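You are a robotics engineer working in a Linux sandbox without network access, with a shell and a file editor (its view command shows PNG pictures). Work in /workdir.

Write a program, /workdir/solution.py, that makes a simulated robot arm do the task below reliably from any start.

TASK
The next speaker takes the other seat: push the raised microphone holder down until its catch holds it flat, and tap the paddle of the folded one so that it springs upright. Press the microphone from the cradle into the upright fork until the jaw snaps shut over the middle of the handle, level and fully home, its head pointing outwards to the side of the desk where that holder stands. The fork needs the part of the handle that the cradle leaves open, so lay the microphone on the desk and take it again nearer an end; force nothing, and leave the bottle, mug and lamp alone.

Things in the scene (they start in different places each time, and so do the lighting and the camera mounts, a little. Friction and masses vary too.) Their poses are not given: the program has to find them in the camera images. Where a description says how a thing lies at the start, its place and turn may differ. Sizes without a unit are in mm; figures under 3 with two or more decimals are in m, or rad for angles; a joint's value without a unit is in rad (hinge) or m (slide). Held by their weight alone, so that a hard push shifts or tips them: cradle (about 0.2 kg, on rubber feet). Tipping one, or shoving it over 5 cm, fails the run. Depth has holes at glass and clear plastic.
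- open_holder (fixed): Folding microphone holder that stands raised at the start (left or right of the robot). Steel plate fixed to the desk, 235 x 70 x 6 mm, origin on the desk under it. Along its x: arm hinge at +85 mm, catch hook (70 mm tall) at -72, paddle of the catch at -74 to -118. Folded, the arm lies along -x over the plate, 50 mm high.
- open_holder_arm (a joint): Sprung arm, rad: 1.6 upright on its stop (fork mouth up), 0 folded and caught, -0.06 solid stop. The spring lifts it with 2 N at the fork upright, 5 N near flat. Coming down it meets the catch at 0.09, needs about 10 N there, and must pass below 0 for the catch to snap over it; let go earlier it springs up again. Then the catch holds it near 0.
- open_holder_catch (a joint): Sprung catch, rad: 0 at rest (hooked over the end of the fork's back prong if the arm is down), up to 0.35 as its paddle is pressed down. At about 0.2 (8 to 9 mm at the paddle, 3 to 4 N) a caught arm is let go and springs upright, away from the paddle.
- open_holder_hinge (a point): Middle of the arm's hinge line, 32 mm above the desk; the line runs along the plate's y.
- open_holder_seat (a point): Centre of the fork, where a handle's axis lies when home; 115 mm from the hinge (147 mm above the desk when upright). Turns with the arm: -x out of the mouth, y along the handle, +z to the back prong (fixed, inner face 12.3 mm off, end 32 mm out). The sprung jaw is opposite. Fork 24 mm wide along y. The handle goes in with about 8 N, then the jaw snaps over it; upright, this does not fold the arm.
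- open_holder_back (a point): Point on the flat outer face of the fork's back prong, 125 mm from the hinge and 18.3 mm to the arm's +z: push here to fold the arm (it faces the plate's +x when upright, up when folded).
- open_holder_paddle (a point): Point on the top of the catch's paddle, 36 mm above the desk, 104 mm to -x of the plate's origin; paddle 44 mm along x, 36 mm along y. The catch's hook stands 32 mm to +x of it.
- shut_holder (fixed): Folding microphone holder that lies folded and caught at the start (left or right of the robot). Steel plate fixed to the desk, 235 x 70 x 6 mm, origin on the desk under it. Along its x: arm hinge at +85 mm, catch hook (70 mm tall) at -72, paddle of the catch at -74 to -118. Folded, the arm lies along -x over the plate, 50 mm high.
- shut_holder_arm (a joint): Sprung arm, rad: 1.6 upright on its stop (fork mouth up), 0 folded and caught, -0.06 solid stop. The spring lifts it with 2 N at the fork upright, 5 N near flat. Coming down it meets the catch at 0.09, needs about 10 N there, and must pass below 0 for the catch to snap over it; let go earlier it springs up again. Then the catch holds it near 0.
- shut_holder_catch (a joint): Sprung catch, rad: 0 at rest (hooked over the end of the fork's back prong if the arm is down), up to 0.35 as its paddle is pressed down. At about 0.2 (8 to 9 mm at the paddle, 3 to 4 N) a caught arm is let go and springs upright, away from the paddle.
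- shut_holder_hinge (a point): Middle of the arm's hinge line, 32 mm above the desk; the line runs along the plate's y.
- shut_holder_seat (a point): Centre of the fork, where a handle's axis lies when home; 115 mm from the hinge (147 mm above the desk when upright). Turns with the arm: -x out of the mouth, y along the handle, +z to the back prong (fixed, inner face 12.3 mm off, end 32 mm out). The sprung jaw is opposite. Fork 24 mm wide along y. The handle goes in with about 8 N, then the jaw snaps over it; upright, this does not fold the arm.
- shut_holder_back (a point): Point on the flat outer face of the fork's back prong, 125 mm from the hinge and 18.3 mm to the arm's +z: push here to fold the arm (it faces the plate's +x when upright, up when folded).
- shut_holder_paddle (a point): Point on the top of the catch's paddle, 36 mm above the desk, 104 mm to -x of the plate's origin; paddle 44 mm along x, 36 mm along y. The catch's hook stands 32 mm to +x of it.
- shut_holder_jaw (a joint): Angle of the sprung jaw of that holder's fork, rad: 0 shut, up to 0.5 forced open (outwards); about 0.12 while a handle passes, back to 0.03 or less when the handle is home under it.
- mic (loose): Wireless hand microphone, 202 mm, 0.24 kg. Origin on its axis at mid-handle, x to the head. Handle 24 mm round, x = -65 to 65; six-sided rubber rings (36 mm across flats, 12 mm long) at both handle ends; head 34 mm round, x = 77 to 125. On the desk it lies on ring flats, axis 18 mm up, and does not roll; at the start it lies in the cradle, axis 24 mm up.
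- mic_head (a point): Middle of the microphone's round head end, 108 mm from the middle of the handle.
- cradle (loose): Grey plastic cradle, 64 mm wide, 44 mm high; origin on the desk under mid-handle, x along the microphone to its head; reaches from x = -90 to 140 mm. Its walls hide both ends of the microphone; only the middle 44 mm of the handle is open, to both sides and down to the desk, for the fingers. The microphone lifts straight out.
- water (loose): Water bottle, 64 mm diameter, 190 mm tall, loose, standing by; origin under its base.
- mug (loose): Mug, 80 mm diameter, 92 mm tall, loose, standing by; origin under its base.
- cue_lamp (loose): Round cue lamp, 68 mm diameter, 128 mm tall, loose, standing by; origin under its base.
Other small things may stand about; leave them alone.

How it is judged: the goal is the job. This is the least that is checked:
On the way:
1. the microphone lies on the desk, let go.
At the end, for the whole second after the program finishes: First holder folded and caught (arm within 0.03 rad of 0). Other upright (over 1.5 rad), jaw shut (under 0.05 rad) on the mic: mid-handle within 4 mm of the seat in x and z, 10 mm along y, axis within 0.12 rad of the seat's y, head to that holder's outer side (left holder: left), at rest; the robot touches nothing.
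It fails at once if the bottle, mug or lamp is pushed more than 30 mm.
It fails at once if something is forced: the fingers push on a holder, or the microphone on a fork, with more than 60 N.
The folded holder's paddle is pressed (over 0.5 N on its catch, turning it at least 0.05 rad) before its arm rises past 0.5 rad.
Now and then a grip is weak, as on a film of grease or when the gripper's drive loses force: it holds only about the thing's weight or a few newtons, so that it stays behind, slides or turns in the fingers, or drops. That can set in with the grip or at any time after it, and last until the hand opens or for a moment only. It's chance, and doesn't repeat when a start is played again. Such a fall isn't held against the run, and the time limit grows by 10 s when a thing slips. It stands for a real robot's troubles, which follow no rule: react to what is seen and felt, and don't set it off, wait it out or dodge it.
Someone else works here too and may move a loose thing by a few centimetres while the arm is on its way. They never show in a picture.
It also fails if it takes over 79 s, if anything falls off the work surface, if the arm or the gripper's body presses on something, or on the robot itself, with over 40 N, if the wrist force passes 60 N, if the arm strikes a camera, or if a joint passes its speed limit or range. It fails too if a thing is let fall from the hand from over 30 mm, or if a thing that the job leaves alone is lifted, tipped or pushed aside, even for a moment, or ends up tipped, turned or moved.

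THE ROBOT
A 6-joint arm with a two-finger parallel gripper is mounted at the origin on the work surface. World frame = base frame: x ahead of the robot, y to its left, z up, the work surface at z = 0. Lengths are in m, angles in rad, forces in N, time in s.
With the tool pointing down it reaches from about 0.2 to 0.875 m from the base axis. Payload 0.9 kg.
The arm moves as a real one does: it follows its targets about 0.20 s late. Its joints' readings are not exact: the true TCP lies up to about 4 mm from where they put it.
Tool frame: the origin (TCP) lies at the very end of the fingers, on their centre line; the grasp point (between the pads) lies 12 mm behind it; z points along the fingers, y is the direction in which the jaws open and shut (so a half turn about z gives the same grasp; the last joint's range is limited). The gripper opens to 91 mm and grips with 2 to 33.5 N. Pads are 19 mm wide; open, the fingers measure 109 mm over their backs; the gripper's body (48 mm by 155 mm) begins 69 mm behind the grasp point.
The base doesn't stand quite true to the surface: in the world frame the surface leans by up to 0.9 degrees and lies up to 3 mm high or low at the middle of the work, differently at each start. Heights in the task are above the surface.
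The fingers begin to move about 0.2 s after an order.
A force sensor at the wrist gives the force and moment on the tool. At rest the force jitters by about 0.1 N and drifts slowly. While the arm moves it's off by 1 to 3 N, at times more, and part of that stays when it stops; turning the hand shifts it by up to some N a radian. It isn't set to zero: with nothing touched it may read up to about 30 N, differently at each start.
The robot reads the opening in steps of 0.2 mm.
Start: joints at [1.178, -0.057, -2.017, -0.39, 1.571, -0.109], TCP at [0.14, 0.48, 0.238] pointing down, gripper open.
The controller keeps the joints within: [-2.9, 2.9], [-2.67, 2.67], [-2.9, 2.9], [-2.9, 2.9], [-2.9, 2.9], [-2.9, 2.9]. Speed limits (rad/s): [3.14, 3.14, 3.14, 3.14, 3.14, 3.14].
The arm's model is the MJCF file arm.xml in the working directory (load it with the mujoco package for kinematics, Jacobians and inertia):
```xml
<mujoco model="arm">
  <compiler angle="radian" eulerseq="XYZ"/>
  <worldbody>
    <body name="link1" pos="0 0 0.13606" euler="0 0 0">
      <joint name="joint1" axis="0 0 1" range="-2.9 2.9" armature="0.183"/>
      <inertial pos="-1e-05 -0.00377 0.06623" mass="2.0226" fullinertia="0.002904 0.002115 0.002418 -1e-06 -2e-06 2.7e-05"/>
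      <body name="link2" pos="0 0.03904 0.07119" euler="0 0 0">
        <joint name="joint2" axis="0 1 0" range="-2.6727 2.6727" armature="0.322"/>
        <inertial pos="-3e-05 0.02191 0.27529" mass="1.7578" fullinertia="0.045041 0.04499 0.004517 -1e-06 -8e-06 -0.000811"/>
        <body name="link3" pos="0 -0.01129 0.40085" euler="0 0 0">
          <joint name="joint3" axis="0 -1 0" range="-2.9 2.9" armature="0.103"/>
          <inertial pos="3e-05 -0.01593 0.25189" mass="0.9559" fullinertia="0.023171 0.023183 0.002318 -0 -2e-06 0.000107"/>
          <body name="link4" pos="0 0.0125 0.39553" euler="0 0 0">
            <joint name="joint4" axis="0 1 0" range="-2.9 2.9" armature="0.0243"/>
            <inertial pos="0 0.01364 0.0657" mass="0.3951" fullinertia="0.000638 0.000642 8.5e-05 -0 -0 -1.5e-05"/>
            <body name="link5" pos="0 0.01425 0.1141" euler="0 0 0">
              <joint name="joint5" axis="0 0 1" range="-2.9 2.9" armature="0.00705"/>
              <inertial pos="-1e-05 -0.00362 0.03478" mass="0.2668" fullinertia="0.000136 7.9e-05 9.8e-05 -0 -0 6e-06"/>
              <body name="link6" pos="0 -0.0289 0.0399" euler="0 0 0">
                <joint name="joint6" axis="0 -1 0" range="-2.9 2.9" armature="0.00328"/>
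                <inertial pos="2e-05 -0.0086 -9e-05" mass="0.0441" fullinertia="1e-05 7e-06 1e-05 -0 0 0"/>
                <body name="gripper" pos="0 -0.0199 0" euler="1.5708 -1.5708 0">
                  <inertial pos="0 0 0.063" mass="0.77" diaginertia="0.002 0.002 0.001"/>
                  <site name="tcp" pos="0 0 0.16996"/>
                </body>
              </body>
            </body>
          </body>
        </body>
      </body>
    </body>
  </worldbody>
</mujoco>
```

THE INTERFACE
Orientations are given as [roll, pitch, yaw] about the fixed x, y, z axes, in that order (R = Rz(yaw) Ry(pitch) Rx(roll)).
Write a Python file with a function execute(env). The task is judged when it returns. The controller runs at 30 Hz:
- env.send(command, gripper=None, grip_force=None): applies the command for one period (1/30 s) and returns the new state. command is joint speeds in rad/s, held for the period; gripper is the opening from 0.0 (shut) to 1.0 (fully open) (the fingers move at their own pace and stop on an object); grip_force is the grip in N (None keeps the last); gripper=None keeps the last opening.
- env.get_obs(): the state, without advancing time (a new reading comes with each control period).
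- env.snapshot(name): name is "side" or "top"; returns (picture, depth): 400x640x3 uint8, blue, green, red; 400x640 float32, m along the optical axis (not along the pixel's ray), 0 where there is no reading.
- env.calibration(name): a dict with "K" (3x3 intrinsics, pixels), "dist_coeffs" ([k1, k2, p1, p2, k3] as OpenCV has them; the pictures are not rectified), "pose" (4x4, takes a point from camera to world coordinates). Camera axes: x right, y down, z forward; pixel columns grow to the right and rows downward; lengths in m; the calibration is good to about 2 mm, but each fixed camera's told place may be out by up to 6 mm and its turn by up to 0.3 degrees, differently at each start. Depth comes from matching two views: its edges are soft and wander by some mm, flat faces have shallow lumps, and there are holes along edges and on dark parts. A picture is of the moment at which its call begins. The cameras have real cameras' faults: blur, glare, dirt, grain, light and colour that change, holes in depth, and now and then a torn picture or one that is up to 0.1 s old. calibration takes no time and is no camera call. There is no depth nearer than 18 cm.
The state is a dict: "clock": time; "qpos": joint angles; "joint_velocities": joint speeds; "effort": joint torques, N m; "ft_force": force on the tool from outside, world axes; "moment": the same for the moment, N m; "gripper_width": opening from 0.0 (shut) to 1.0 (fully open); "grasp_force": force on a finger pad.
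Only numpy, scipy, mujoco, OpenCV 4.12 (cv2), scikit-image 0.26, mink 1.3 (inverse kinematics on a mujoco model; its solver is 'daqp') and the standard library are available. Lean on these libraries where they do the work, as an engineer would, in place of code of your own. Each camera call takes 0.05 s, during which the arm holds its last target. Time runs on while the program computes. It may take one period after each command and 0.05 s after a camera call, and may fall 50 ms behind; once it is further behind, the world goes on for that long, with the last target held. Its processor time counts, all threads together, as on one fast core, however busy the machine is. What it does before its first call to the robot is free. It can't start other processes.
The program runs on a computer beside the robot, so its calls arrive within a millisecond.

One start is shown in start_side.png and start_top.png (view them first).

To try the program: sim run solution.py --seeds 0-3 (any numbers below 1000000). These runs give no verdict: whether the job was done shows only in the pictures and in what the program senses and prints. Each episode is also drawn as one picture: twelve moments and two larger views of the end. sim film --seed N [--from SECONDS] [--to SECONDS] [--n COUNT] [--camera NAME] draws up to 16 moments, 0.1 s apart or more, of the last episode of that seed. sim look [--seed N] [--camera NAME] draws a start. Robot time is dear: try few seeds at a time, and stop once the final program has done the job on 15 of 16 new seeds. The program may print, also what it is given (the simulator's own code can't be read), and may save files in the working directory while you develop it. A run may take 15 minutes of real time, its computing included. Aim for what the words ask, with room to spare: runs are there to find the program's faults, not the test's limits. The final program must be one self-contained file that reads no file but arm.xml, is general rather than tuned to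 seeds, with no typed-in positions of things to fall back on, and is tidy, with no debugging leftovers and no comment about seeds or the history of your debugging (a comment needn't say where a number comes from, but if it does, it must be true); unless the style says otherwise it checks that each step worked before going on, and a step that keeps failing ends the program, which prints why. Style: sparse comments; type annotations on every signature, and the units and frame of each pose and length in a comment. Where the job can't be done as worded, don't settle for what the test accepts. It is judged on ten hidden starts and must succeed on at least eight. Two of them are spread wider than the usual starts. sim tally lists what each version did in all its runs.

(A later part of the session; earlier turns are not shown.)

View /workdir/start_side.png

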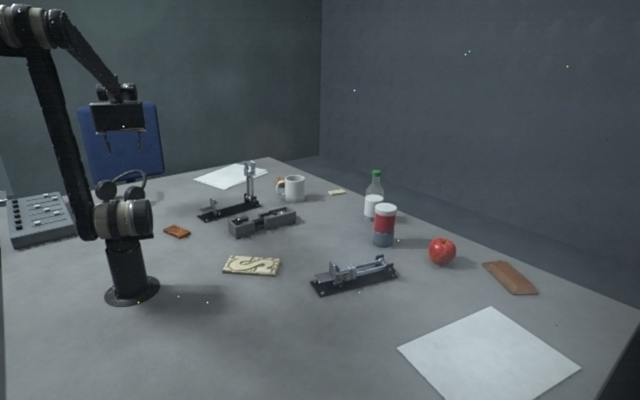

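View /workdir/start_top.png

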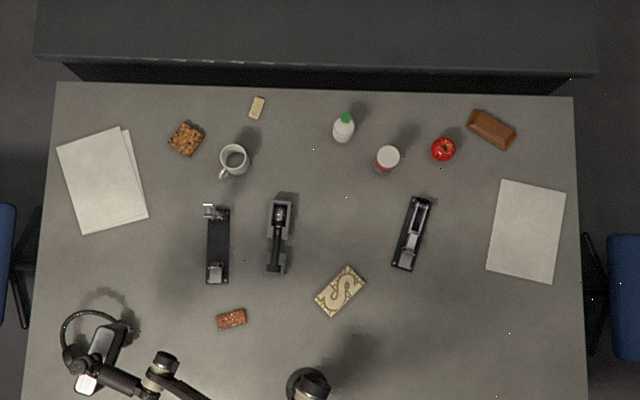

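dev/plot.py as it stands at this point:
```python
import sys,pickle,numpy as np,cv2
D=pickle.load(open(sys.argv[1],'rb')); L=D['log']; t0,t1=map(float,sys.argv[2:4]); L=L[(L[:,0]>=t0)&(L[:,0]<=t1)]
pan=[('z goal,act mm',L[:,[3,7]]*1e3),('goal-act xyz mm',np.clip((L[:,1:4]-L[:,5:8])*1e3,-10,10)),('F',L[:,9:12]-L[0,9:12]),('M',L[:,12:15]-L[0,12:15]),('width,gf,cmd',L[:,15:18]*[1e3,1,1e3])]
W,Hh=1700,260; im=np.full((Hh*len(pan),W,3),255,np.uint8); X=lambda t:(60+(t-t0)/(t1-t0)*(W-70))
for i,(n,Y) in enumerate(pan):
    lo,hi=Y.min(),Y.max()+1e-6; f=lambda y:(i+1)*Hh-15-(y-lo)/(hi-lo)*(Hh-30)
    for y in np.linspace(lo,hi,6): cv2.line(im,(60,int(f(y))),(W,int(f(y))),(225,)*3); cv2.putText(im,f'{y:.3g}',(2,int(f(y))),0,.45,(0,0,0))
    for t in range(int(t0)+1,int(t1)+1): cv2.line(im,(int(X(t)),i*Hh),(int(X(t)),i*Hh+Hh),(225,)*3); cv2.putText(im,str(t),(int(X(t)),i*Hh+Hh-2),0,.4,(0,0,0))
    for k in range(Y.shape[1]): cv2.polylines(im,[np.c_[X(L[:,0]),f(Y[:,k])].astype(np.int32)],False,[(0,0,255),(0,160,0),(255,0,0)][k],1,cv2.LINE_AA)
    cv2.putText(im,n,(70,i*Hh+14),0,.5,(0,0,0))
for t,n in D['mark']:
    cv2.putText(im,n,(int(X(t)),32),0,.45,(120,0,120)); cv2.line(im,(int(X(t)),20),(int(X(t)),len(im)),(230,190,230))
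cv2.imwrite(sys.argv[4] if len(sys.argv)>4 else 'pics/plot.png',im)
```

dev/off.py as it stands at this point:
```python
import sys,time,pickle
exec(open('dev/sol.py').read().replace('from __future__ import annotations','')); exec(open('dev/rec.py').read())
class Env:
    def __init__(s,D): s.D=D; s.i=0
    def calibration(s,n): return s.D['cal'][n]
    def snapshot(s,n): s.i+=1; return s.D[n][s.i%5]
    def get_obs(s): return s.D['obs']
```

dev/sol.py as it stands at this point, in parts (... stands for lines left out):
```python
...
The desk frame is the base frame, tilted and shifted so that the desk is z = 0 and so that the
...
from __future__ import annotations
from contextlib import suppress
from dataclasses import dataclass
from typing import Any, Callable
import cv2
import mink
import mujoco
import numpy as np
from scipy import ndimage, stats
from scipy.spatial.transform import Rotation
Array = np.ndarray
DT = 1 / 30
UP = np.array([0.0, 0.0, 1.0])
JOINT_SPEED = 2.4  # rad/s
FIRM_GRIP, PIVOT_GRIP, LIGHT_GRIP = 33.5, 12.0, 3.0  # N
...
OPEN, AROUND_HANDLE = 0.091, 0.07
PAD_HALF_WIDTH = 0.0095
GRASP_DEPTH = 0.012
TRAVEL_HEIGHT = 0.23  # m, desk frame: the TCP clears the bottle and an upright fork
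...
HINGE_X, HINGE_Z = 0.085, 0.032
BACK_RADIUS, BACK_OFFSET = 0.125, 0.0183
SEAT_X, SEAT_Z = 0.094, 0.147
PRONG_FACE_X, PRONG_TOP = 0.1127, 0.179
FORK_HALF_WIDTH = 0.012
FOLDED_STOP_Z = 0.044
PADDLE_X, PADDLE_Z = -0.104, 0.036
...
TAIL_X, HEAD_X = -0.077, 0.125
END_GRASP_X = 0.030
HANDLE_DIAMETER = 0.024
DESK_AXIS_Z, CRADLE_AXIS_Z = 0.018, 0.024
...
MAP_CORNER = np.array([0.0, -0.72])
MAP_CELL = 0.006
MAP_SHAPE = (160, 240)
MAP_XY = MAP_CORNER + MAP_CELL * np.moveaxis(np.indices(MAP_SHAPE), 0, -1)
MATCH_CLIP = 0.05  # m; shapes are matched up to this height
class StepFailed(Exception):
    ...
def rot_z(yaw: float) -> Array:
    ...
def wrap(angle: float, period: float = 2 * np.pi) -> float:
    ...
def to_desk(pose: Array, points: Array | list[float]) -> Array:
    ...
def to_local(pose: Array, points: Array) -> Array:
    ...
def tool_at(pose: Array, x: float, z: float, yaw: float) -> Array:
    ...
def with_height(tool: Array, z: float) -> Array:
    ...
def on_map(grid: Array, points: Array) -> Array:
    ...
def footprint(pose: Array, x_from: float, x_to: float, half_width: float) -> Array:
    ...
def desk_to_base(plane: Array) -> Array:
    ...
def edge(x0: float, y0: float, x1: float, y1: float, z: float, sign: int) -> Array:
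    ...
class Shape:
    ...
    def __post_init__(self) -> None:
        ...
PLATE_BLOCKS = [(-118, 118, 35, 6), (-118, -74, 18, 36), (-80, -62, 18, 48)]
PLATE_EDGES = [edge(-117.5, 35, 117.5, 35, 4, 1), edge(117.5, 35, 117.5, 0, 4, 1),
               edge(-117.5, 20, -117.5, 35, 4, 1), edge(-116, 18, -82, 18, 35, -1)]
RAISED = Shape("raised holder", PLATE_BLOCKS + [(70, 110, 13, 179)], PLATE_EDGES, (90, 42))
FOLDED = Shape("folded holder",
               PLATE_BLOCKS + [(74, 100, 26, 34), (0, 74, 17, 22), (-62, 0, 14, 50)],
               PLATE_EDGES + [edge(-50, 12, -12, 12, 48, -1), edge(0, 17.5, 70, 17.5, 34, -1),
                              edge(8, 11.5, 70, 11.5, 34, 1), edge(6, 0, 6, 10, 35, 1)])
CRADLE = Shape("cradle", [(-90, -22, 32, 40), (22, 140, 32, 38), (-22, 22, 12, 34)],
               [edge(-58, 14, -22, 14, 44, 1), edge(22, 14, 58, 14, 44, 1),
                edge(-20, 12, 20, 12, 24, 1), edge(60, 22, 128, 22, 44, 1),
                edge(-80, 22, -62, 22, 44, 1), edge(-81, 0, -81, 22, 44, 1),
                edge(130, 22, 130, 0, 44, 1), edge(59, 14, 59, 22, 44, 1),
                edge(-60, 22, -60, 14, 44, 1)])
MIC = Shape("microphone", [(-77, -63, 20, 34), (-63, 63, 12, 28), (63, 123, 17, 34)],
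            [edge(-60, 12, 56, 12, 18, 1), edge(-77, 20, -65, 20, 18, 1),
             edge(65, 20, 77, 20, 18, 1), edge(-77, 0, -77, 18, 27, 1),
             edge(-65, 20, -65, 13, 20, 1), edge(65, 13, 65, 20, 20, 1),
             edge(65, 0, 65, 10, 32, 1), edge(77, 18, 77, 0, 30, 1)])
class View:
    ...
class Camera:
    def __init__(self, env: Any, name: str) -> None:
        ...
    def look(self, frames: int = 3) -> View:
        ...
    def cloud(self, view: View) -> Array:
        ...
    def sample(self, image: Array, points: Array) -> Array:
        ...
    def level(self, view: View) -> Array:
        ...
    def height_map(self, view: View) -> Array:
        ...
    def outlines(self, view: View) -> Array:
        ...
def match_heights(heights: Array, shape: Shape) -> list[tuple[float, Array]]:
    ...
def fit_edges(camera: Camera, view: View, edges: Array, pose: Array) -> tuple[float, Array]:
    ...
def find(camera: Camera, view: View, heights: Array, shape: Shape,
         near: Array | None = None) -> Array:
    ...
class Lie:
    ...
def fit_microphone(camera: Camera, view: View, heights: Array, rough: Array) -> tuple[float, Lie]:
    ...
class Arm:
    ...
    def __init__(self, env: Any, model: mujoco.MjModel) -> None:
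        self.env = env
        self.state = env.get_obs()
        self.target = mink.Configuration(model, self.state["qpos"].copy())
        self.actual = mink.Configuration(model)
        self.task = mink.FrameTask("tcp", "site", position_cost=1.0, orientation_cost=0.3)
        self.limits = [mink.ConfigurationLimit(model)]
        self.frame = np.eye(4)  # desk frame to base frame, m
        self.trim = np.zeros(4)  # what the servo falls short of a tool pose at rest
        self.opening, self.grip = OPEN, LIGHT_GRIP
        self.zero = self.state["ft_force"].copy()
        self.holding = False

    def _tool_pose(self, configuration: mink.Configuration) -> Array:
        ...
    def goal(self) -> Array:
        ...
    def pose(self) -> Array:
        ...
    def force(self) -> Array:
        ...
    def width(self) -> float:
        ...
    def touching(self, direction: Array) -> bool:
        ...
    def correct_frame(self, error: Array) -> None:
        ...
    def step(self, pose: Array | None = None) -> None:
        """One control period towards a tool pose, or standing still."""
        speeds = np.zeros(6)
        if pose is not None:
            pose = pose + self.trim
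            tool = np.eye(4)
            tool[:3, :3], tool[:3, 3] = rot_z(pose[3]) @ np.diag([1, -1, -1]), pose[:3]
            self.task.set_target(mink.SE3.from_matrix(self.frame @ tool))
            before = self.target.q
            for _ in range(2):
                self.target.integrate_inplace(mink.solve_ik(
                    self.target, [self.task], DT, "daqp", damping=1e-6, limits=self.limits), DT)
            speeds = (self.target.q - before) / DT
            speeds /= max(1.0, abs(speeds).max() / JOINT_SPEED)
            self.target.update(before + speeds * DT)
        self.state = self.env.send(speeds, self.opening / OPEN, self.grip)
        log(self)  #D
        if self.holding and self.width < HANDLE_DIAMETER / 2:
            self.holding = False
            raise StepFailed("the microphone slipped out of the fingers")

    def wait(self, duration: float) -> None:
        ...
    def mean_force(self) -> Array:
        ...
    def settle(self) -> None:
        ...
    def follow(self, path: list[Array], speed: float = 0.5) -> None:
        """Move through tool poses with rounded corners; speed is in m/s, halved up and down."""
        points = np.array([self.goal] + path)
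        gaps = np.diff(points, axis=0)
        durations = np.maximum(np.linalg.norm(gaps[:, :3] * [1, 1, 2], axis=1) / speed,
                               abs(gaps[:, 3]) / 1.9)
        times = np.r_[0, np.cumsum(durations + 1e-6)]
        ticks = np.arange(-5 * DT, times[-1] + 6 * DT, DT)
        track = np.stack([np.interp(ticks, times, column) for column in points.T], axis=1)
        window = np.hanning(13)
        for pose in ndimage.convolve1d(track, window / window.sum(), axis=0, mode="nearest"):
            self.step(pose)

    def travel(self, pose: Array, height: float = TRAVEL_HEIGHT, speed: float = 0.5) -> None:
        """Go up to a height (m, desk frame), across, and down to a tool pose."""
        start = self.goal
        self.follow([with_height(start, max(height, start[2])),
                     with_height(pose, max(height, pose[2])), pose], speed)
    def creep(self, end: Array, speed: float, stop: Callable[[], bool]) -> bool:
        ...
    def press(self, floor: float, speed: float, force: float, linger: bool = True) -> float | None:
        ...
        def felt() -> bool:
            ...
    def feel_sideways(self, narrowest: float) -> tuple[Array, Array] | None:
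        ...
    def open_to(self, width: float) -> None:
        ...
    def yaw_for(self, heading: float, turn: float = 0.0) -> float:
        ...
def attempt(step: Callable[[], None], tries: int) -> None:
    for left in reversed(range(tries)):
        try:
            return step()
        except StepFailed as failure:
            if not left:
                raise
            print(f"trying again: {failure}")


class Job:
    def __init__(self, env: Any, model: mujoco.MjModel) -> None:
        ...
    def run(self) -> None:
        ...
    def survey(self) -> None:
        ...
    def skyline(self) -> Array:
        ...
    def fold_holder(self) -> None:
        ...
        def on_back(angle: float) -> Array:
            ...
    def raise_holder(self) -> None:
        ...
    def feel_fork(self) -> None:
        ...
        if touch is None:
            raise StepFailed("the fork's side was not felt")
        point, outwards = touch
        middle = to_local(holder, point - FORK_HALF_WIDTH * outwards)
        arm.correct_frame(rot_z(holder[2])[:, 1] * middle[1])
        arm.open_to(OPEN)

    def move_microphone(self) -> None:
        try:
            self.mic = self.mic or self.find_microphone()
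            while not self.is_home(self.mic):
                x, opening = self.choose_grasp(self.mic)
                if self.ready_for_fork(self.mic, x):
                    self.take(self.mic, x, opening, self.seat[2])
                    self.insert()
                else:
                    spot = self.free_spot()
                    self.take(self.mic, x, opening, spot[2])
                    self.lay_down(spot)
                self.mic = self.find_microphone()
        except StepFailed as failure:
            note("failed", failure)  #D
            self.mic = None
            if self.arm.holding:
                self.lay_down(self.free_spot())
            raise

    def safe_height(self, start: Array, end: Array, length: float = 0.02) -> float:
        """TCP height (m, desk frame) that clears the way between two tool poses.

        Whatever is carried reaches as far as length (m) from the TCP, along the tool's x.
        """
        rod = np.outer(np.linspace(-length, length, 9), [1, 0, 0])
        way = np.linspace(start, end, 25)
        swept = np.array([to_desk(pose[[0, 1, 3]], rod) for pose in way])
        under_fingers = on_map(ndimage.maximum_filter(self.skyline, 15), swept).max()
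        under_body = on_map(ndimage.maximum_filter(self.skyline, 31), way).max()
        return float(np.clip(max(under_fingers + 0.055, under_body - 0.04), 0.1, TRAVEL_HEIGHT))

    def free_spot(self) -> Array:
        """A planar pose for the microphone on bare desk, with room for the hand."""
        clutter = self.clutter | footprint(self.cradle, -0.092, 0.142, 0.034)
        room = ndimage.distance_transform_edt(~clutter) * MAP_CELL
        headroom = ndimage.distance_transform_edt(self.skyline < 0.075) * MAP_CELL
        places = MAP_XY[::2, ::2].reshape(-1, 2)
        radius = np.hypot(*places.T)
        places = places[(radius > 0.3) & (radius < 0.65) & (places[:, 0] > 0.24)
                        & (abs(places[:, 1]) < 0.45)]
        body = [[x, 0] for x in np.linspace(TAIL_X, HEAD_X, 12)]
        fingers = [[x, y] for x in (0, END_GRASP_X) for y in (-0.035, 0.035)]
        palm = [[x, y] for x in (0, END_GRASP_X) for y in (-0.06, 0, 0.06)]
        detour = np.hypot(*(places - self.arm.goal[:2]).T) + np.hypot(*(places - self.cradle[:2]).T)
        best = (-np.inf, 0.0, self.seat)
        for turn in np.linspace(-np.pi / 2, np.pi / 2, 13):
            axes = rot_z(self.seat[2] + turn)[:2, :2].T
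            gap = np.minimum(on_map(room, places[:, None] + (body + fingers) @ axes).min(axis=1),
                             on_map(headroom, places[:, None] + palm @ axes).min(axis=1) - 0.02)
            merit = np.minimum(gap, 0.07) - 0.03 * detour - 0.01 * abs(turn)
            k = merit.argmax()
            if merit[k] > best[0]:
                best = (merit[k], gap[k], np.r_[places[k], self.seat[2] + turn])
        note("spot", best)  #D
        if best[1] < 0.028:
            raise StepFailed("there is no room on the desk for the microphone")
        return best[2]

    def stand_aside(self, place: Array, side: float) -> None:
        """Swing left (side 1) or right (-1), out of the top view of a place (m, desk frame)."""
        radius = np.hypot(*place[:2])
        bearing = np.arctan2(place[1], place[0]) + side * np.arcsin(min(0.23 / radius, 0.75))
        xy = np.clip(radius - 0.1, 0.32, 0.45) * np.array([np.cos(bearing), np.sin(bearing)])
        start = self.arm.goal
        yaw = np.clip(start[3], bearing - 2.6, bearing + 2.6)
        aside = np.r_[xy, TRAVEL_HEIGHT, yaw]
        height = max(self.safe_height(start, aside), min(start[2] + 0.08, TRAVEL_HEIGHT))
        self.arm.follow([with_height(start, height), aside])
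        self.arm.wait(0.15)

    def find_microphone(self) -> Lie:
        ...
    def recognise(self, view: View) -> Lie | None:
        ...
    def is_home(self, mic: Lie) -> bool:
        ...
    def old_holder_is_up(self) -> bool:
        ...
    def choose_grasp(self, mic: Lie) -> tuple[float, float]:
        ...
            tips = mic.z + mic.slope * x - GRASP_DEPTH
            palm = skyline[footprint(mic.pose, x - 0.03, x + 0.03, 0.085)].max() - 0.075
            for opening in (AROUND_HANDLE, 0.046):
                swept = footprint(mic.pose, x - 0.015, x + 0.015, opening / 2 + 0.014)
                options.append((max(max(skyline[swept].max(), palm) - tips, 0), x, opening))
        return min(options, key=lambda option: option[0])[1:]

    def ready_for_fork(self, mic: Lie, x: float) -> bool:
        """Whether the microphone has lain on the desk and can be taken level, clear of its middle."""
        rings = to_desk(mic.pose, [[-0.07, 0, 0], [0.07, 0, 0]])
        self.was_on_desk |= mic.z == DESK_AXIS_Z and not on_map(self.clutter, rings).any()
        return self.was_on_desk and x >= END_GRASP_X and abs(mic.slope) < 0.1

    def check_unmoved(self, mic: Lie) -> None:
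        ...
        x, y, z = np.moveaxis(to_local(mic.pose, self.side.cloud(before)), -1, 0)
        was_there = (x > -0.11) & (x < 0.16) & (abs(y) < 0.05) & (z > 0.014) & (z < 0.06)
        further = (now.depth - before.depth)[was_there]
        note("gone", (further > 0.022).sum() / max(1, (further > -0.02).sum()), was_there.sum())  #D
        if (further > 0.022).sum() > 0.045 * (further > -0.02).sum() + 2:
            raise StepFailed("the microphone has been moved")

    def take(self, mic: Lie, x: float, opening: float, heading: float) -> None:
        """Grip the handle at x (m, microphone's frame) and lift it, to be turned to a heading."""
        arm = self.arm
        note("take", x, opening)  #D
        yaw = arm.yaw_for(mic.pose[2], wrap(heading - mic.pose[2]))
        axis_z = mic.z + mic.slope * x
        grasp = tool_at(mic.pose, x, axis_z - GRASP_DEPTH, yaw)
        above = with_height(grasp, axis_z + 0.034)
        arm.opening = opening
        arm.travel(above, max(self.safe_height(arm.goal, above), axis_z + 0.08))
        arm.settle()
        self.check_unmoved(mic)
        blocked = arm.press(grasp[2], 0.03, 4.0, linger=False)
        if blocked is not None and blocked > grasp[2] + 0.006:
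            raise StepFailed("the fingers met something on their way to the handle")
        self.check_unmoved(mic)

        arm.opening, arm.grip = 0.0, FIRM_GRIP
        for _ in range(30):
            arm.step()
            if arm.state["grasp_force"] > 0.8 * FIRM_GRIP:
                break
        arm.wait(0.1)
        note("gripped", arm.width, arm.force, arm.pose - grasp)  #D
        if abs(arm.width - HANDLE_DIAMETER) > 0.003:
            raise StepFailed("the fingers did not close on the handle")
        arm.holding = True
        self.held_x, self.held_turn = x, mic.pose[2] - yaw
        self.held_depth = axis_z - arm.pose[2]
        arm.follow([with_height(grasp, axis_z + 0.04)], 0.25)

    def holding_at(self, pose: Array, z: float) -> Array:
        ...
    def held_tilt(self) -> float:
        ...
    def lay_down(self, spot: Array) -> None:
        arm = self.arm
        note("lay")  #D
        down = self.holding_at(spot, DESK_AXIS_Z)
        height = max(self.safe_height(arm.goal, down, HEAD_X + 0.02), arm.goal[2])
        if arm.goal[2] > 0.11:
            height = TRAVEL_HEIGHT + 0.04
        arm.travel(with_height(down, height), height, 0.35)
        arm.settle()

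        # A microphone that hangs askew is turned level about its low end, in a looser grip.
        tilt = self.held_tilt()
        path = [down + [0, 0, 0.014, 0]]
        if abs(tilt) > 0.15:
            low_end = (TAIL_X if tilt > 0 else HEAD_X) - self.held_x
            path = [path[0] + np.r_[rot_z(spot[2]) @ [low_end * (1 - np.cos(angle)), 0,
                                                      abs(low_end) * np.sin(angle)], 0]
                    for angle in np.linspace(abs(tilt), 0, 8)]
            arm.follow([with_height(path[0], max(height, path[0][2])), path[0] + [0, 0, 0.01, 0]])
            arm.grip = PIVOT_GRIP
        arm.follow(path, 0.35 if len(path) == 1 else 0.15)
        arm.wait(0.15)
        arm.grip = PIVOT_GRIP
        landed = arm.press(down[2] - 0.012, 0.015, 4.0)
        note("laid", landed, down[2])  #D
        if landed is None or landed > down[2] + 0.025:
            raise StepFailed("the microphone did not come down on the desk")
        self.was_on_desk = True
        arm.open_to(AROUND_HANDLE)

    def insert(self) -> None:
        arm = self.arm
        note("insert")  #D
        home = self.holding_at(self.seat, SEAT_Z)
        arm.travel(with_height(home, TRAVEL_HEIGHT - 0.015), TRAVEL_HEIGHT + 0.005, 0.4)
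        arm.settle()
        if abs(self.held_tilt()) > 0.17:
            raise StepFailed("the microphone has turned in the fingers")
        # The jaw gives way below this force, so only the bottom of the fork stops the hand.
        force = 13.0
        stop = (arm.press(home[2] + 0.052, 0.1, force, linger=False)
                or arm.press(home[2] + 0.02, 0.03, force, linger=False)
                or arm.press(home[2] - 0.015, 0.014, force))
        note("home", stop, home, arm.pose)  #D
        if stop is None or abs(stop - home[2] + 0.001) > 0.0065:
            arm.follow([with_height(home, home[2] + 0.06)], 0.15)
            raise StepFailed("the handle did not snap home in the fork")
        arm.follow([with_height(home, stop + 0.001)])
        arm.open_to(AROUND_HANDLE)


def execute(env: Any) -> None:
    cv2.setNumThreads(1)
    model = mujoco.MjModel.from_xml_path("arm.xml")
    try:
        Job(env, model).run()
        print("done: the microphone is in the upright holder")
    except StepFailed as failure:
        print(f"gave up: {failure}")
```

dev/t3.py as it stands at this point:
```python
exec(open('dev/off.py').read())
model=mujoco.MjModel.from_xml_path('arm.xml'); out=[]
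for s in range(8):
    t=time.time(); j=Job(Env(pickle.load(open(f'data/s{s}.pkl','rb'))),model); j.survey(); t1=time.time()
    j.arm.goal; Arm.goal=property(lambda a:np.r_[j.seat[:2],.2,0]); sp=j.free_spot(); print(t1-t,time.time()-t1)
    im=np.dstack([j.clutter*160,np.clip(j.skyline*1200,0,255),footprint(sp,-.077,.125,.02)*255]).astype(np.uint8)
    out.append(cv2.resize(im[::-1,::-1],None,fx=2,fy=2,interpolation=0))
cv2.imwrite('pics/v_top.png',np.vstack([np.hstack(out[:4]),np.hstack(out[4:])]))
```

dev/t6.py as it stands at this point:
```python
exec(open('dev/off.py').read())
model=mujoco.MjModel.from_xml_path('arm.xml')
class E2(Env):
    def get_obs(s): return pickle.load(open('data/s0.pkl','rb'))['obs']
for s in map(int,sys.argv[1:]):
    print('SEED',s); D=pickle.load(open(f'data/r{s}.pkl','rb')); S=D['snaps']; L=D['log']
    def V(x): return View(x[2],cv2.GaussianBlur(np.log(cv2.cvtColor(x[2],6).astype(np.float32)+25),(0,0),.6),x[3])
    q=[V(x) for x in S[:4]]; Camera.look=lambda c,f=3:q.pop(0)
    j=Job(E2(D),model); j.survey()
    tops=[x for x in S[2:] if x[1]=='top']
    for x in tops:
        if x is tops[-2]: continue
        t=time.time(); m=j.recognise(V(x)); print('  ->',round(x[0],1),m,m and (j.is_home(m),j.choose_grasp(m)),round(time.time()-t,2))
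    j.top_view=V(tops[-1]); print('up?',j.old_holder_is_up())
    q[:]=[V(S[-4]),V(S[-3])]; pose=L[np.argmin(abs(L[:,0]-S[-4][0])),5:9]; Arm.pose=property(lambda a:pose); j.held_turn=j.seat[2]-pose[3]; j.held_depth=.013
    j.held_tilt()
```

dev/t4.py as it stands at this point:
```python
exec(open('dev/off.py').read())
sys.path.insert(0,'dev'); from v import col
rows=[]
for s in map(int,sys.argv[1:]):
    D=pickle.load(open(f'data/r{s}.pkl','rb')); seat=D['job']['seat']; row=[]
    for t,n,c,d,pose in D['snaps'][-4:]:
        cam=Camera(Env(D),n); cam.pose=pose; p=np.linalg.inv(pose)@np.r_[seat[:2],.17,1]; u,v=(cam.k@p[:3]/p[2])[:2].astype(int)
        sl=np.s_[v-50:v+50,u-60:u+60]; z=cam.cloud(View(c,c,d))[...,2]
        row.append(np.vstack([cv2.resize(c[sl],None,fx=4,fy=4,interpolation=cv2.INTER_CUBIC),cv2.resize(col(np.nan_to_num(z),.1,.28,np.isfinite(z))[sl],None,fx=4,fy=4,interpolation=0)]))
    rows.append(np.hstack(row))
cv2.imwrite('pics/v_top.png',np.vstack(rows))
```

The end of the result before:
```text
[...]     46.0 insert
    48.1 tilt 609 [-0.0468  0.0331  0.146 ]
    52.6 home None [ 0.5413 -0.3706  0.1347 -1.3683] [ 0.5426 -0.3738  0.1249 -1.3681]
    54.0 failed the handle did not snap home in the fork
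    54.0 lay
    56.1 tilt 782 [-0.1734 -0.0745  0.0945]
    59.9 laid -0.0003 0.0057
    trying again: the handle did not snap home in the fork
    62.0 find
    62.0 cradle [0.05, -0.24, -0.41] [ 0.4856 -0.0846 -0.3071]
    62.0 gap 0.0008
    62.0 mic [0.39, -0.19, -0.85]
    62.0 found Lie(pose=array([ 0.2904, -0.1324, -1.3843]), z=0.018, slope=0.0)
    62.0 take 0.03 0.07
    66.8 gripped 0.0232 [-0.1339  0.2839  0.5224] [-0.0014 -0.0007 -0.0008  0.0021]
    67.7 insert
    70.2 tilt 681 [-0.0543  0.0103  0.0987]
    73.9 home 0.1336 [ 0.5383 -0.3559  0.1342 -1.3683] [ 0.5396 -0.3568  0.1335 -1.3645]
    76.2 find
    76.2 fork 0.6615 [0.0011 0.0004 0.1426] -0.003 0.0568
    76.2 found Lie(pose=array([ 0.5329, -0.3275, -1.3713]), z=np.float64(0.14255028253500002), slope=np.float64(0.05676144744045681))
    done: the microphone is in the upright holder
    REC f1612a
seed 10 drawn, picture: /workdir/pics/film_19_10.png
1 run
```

```bash
cd /workdir; sim film --seed 8 --from 38.5 --to 45 --n 16 --camera side; python dev/plot.py data/r8.pkl 36 46 pics/plot.png;  python dev/plot.py data/r10.pkl 49 54 pics/plot2.png
```

View /workdir/pics/plot.png

View /workdir/pics/plot2.png

```text
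picture: /workdir/pics/part_0_8.png
```

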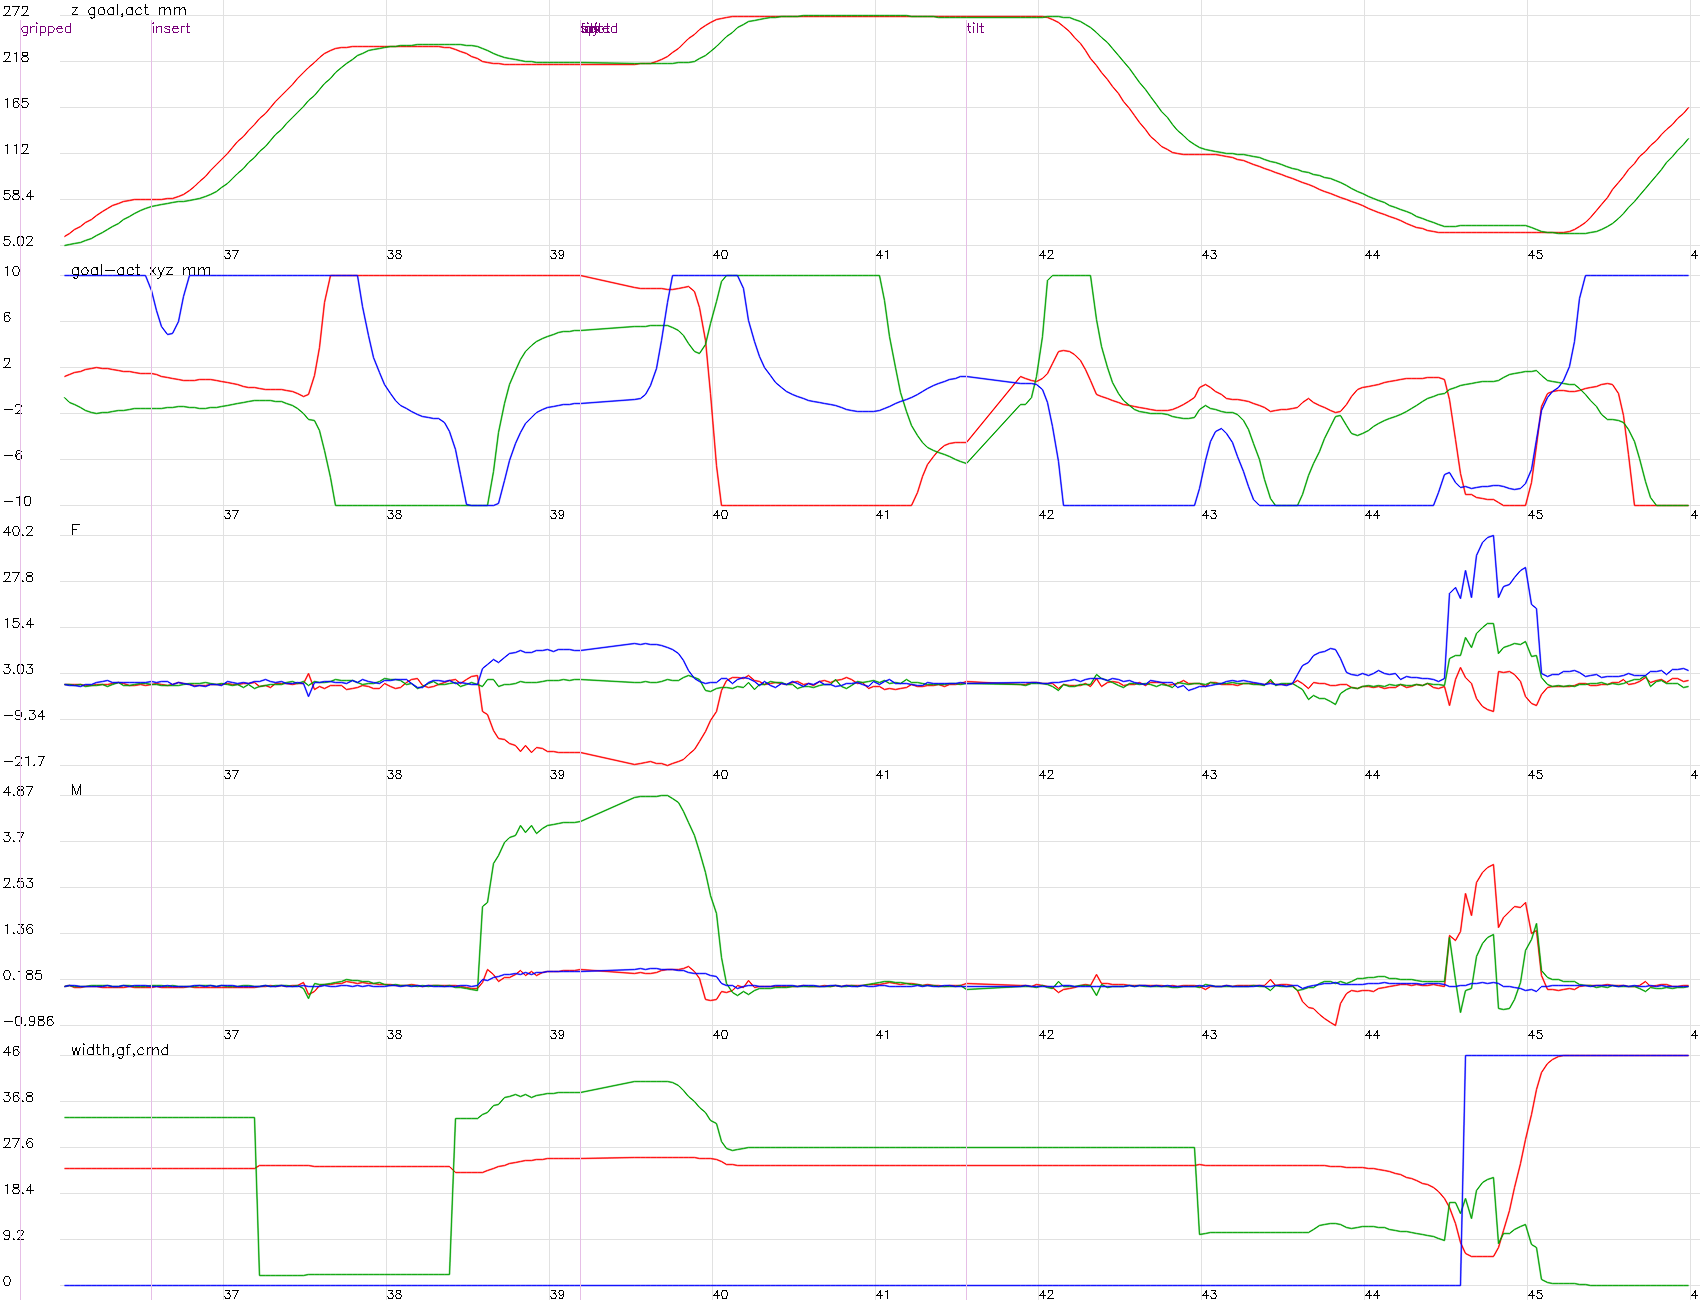

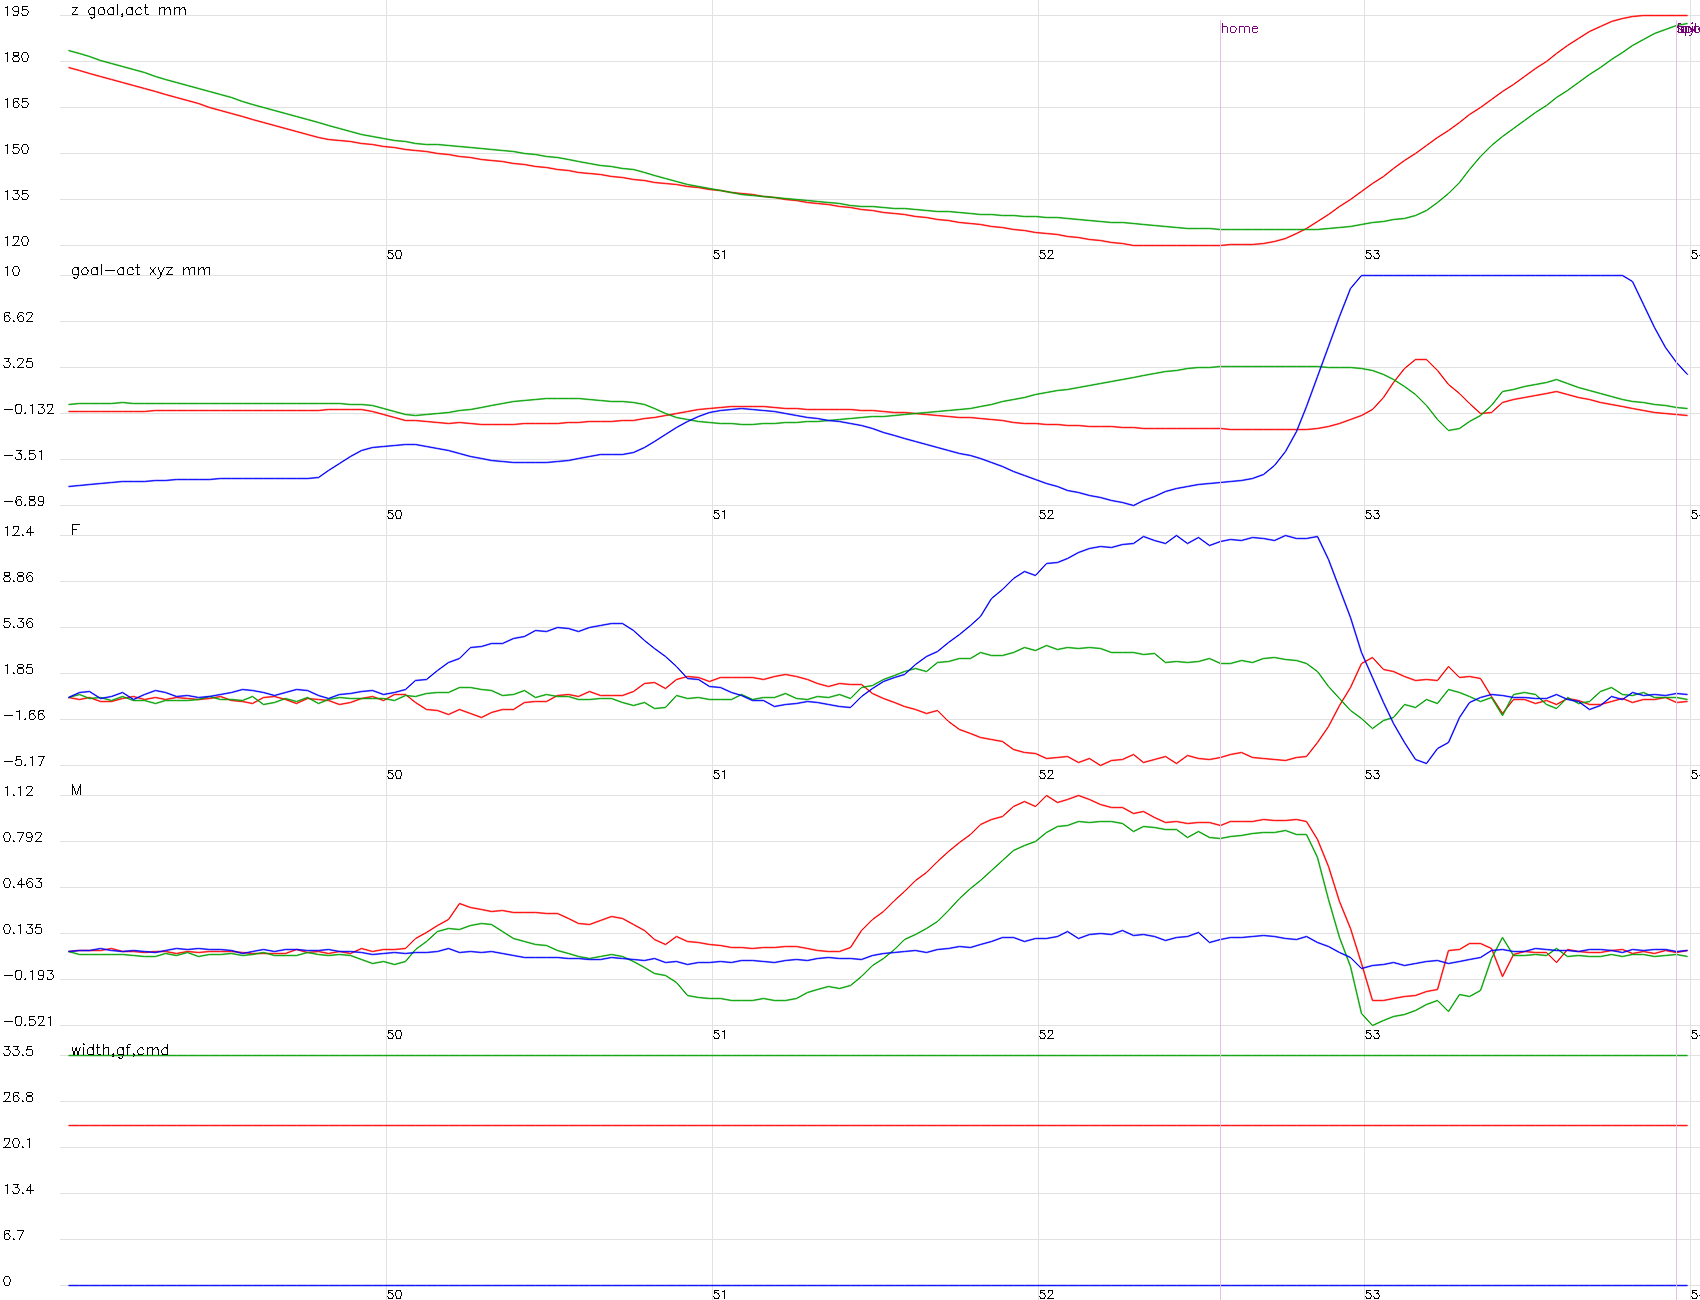

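```bash
cd /workdir; python - <<'E'
s=open('dev/sol.py').read()
def rep(a,b):
    global s
    assert s.count(a)==1,(a,s.count(a)); s=s.replace(a,b)
a=s.index('    def move_microphone'); b=s.index('    def safe_height')
s=s[:a]+'''    def move_microphone(self) -> None:
        """Carry on from wherever the microphone is; self.mic is None if that must be looked for."""
        if self.arm.holding:
            self.lay_down(self.free_spot(self.arm.goal))
        mic, self.mic = self.mic or self.find_microphone(), None
        if self.is_home(mic):
            return
        if not self.ready_for_fork(mic):
            spot = self.free_spot(mic.pose)
            self.take(mic, spot[2])
            self.lay_down(spot)
            mic = self.find_microphone()
            if not self.ready_for_fork(mic):
                self.mic = mic
                raise StepFailed("the microphone does not lie free on the desk")
        self.take(mic, self.seat[2])
        self.insert()
        self.mic = self.find_microphone()
        if not self.is_home(self.mic):
            raise StepFailed("the microphone does not sit level in the middle of the fork")

'''+s[b:]
rep('''    def free_spot(self) -> Array:
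        """A planar pose for the microphone on bare desk, with room for the hand."""''','''    def free_spot(self, start: Array) -> Array:
        """A planar pose on bare desk for the microphone, on its way from start (m, desk frame)."""''')
rep('''        places = places[(radius > 0.3) & (radius < 0.65) & (places[:, 0] > 0.24)
                        & (abs(places[:, 1]) < 0.45)]''','''        places = places[(radius > 0.28) & (radius < 0.68) & (abs(places[:, 1]) < 0.9 * places[:, 0])]''')
rep("np.hypot(*(places - self.arm.goal[:2]).T) + np.hypot(*(places - self.cradle[:2]).T)","np.hypot(*(places - start[:2]).T) + np.hypot(*(places - self.seat[:2]).T)")
rep('''        for turn in np.linspace(-np.pi / 2, np.pi / 2, 13):
            axes = rot_z(self.seat[2] + turn)[:2, :2].T''','''        # The wrist can reach these headings whichever way round it holds the microphone.
        for heading in np.sign(self.seat[2]) * (np.pi / 2 + np.linspace(-0.54, 0.54, 7)):
            axes = rot_z(heading)[:2, :2].T''')
rep("0.01 * abs(turn)","0.01 * abs(heading - self.seat[2])")
rep("np.r_[places[k], self.seat[2] + turn]","np.r_[places[k], heading]")
rep("np.clip(radius - 0.1, 0.32, 0.45)","np.clip(radius - 0.1, 0.34, 0.45)")
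rep('''    def ready_for_fork(self, mic: Lie, x: float) -> bool:''','''    def ready_for_fork(self, mic: Lie) -> bool:''')
rep("self.was_on_desk and x >= END_GRASP_X and abs(mic.slope) < 0.1","self.was_on_desk and abs(mic.slope) < 0.1 and self.choose_grasp(mic)[0] >= END_GRASP_X")
rep('''    def take(self, mic: Lie, x: float, opening: float, heading: float) -> None:
        """Grip the handle at x (m, microphone's frame) and lift it, to be turned to a heading."""
        arm = self.arm
''','''    def take(self, mic: Lie, heading: float) -> None:
        """Grip the handle and lift it, so that it can then be turned to a heading (desk frame)."""
        arm = self.arm
        x, opening = self.choose_grasp(mic)
''')
rep('''            self.holding = False
            raise''','''            self.holding = False
            self.step(with_height(self.goal, max(self.goal[2], self.pose[2])))
            raise''')
rep('''mode="nearest"):
            self.step(pose)
''','''mode="nearest"):
            self.step(pose)
        for _ in range(15):
            if abs(self.goal - path[-1]).max() < 0.002:
                return
            self.step(path[-1])
        raise StepFailed("a place is out of the arm's reach")
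''')
a=s.index('        # A microphone that hangs askew'); b=s.index('def execute')
s=s[:a]+'''        tilt = self.held_tilt()
        if abs(tilt) < 0.15:
            arm.follow([down + [0, 0, 0.014, 0]], 0.4)
        else:
            # It hangs askew: turn it level about its low end, in a looser grip.
            low_end = (TAIL_X if tilt > 0 else HEAD_X) - self.held_x
            arc = [down + np.r_[rot_z(spot[2]) @ [low_end * (1 - np.cos(angle)), 0,
                                                  abs(low_end) * np.sin(angle) + 0.035], 0]
                   for angle in np.linspace(abs(tilt), 0, 8)]
            arm.follow([with_height(arc[0], max(height, arc[0][2])), arc[0]])
            arm.grip = PIVOT_GRIP
            arm.follow(arc, 0.15)
        arm.wait(0.15)
        arm.grip = PIVOT_GRIP
        landed = arm.press(down[2] - 0.012, 0.018, 4.0)
        note("laid", landed, down[2])  #D
        if landed is None or landed > down[2] + 0.025:
            arm.grip = FIRM_GRIP
            self.clutter |= footprint(spot, TAIL_X, HEAD_X, 0.02)
            raise StepFailed("the microphone did not come down on the desk")
        self.was_on_desk = True
        arm.open_to(AROUND_HANDLE)

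    def insert(self) -> None:
        arm = self.arm
        note("insert")  #D
        home = self.holding_at(self.seat, SEAT_Z)
        above = with_height(home, home[2] + 0.07)
        # Look at it short of the fork, which it would strike if it hung askew.
        short = above + np.r_[rot_z(self.new[2]) @ [-0.075, 0, 0.015], 0]
        arm.travel(short, self.safe_height(arm.goal, short, HEAD_X), 0.4)
        arm.wait(0.2)
        if abs(self.held_tilt()) > 0.17:
            raise StepFailed("the microphone has turned in the fingers")
        arm.follow([above + [0, 0, 0.005, 0], with_height(home, home[2] + 0.052)], 0.3)
        arm.settle()

        # The jaw needs its force on the way in; further down only the fork's bottom pushes back.
        stop = (arm.press(home[2] + 0.022, 0.035, 14.0, linger=False)
                or arm.press(home[2] + 0.003, 0.016, 14.0, linger=False)
                or arm.press(home[2] - 0.013, 0.014, 10.0))
        note("home", stop, home, arm.pose)  #D
        if stop is None or not -0.007 < stop - home[2] < 0.005:
            arm.follow([with_height(home, above[2]), short], 0.25)
            raise StepFailed("the handle did not snap home in the fork")
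        arm.follow([with_height(home, stop + 0.001)])
        arm.open_to(AROUND_HANDLE)


'''+s[b:]
rep('''            print(f"trying again: {failure}")''','''            note("failed")  #D
            print(f"trying again: {failure}")''')
open('dev/sol.py','w').write(s)
E
cat > dev/t8.py <<'E'
exec(open('dev/off.py').read())
import glob
model=mujoco.MjModel.from_xml_path('arm.xml')
class E2(Env):
    def get_obs(s): return pickle.load(open('data/s0.pkl','rb'))['obs']
_n=note
def note(n,*a):
    if n=='spot': print(a)
for s in map(int,sys.argv[1:]):
    D=pickle.load(open(f'data/r{s}.pkl','rb')); S=D['snaps']; L=D['log']
    def V(x): return View(x[2],cv2.GaussianBlur(np.log(cv2.cvtColor(x[2],6).astype(np.float32)+25),(0,0),.6),x[3])
    q=[V(x) for x in S[:4]]; Camera.look=lambda c,f=3:q.pop(0)
    j=Job(E2(D),model); j.survey(); print(s,j.seat,end=' '); j.free_spot(j.cradle)
    M=dict(D['mark'][::-1] and [(n,t) for t,n in D['mark'][::-1]])
    for t0,h in((0,j.old),(M['feel']+1,j.new)):
        l=L[L[:,0]>t0]; k=np.where((l[1:,7]<.184)&(l[:-1,7]>=.184))[0][0]; print('    remaining at z=184:',to_local(h,l[k+1,5:8])[:2]-to_local(h,l[k+12,5:8])[:2], l[k+1,8]-l[k+12,8], l[k+1,15])
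E
python dev/t8.py 3 4 5 6 7 8 9 10
```

```text
3 [0.6547 0.2355 1.3683] ((np.float64(0.05127891109048388), np.float64(0.07022819946431776), array([0.324 , 0.288 , 1.3908])),)
    remaining at z=184: [-0.0033 -0.001 ] -0.000738963505754614 0.007974226804123711
    remaining at z=184: [-0.0013 -0.0013] -0.02303224726232944 0.09094011844702786
4 [ 0.5979 -0.28   -1.7703] ((np.float64(0.05236726667981168), np.float64(0.07022819946431776), array([ 0.432 ,  0.072 , -1.7508])),)
    remaining at z=184: [-0.0009 -0.0016] 0.00407561337279419 0.007974226804123711
    remaining at z=184: [-0.0012  0.0033] -0.017990409125981932 0.09094011844702786
5 [0.5734 0.3675 1.3   ] ((np.float64(0.056894820886015295), np.float64(0.07249827584156744), array([0.576 , 0.144 , 1.2108])),)
    remaining at z=184: [-0.0037 -0.0017] -0.001540821016690317 0.007974226804123711
    remaining at z=184: [ 0.0014 -0.0029] 0.01699674556095654 0.09094011844702786
6 [ 0.5751 -0.2084 -1.6711] ((np.float64(0.05419466459528768), np.float64(0.07224956747275378), array([ 0.312 , -0.048 , -1.7508])),)
    remaining at z=184: [ 0.0013 -0.0034] 0.0017070062116603113 0.007974226804123711
    remaining at z=184: [-0.0019  0.0004] 0.022966925383860914 0.09094011844702786
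7 [0.59   0.2767 1.7666] ((np.float64(0.04873140179258622), np.float64(0.06788225099390857), array([0.348 , 0.06  , 1.9308])),)
    remaining at z=184: [-0.0027 -0.0016] 0.0003457179697670676 0.007974226804123711
    remaining at z=184: [-0.0014 -0.0039] 0.019569149346952308 0.09094011844702786
8 [ 0.6067 -0.3708 -1.6501] ((np.float64(0.05372552442151994), np.float64(0.06997142273814361), array([ 0.312 , -0.216 , -1.5708])),)
    remaining at z=184: [-0.0016 -0.0021] 0.0007104025592693519 0.007974226804123711
    remaining at z=184: [-0.0007  0.003 ] -0.017215649948320033 0.09094011844702786
9 [0.6925 0.2121 1.8196] ((np.float64(0.05339564355322367), np.float64(0.07224956747275378), array([0.432 , 0.024 , 1.7508])),)
    remaining at z=184: [-0.0024  0.0003] 0.0007713517801340719 0.007974226804123711
    remaining at z=184: [-0.0024 -0.0013] 0.019851820764527073 0.09094011844702786
10 [ 0.5323 -0.3265 -1.3683] ((np.float64(0.054315478242852454), np.float64(0.07517978451685), array([ 0.288 , -0.132 , -1.3908])),)
    remaining at z=184: [ 0.0002 -0.0033] 0.002282008468025565 0.007974226804123711
    remaining at z=184: [-0.0014  0.0004] 0.02384826009543861 0.09094011844702786
```

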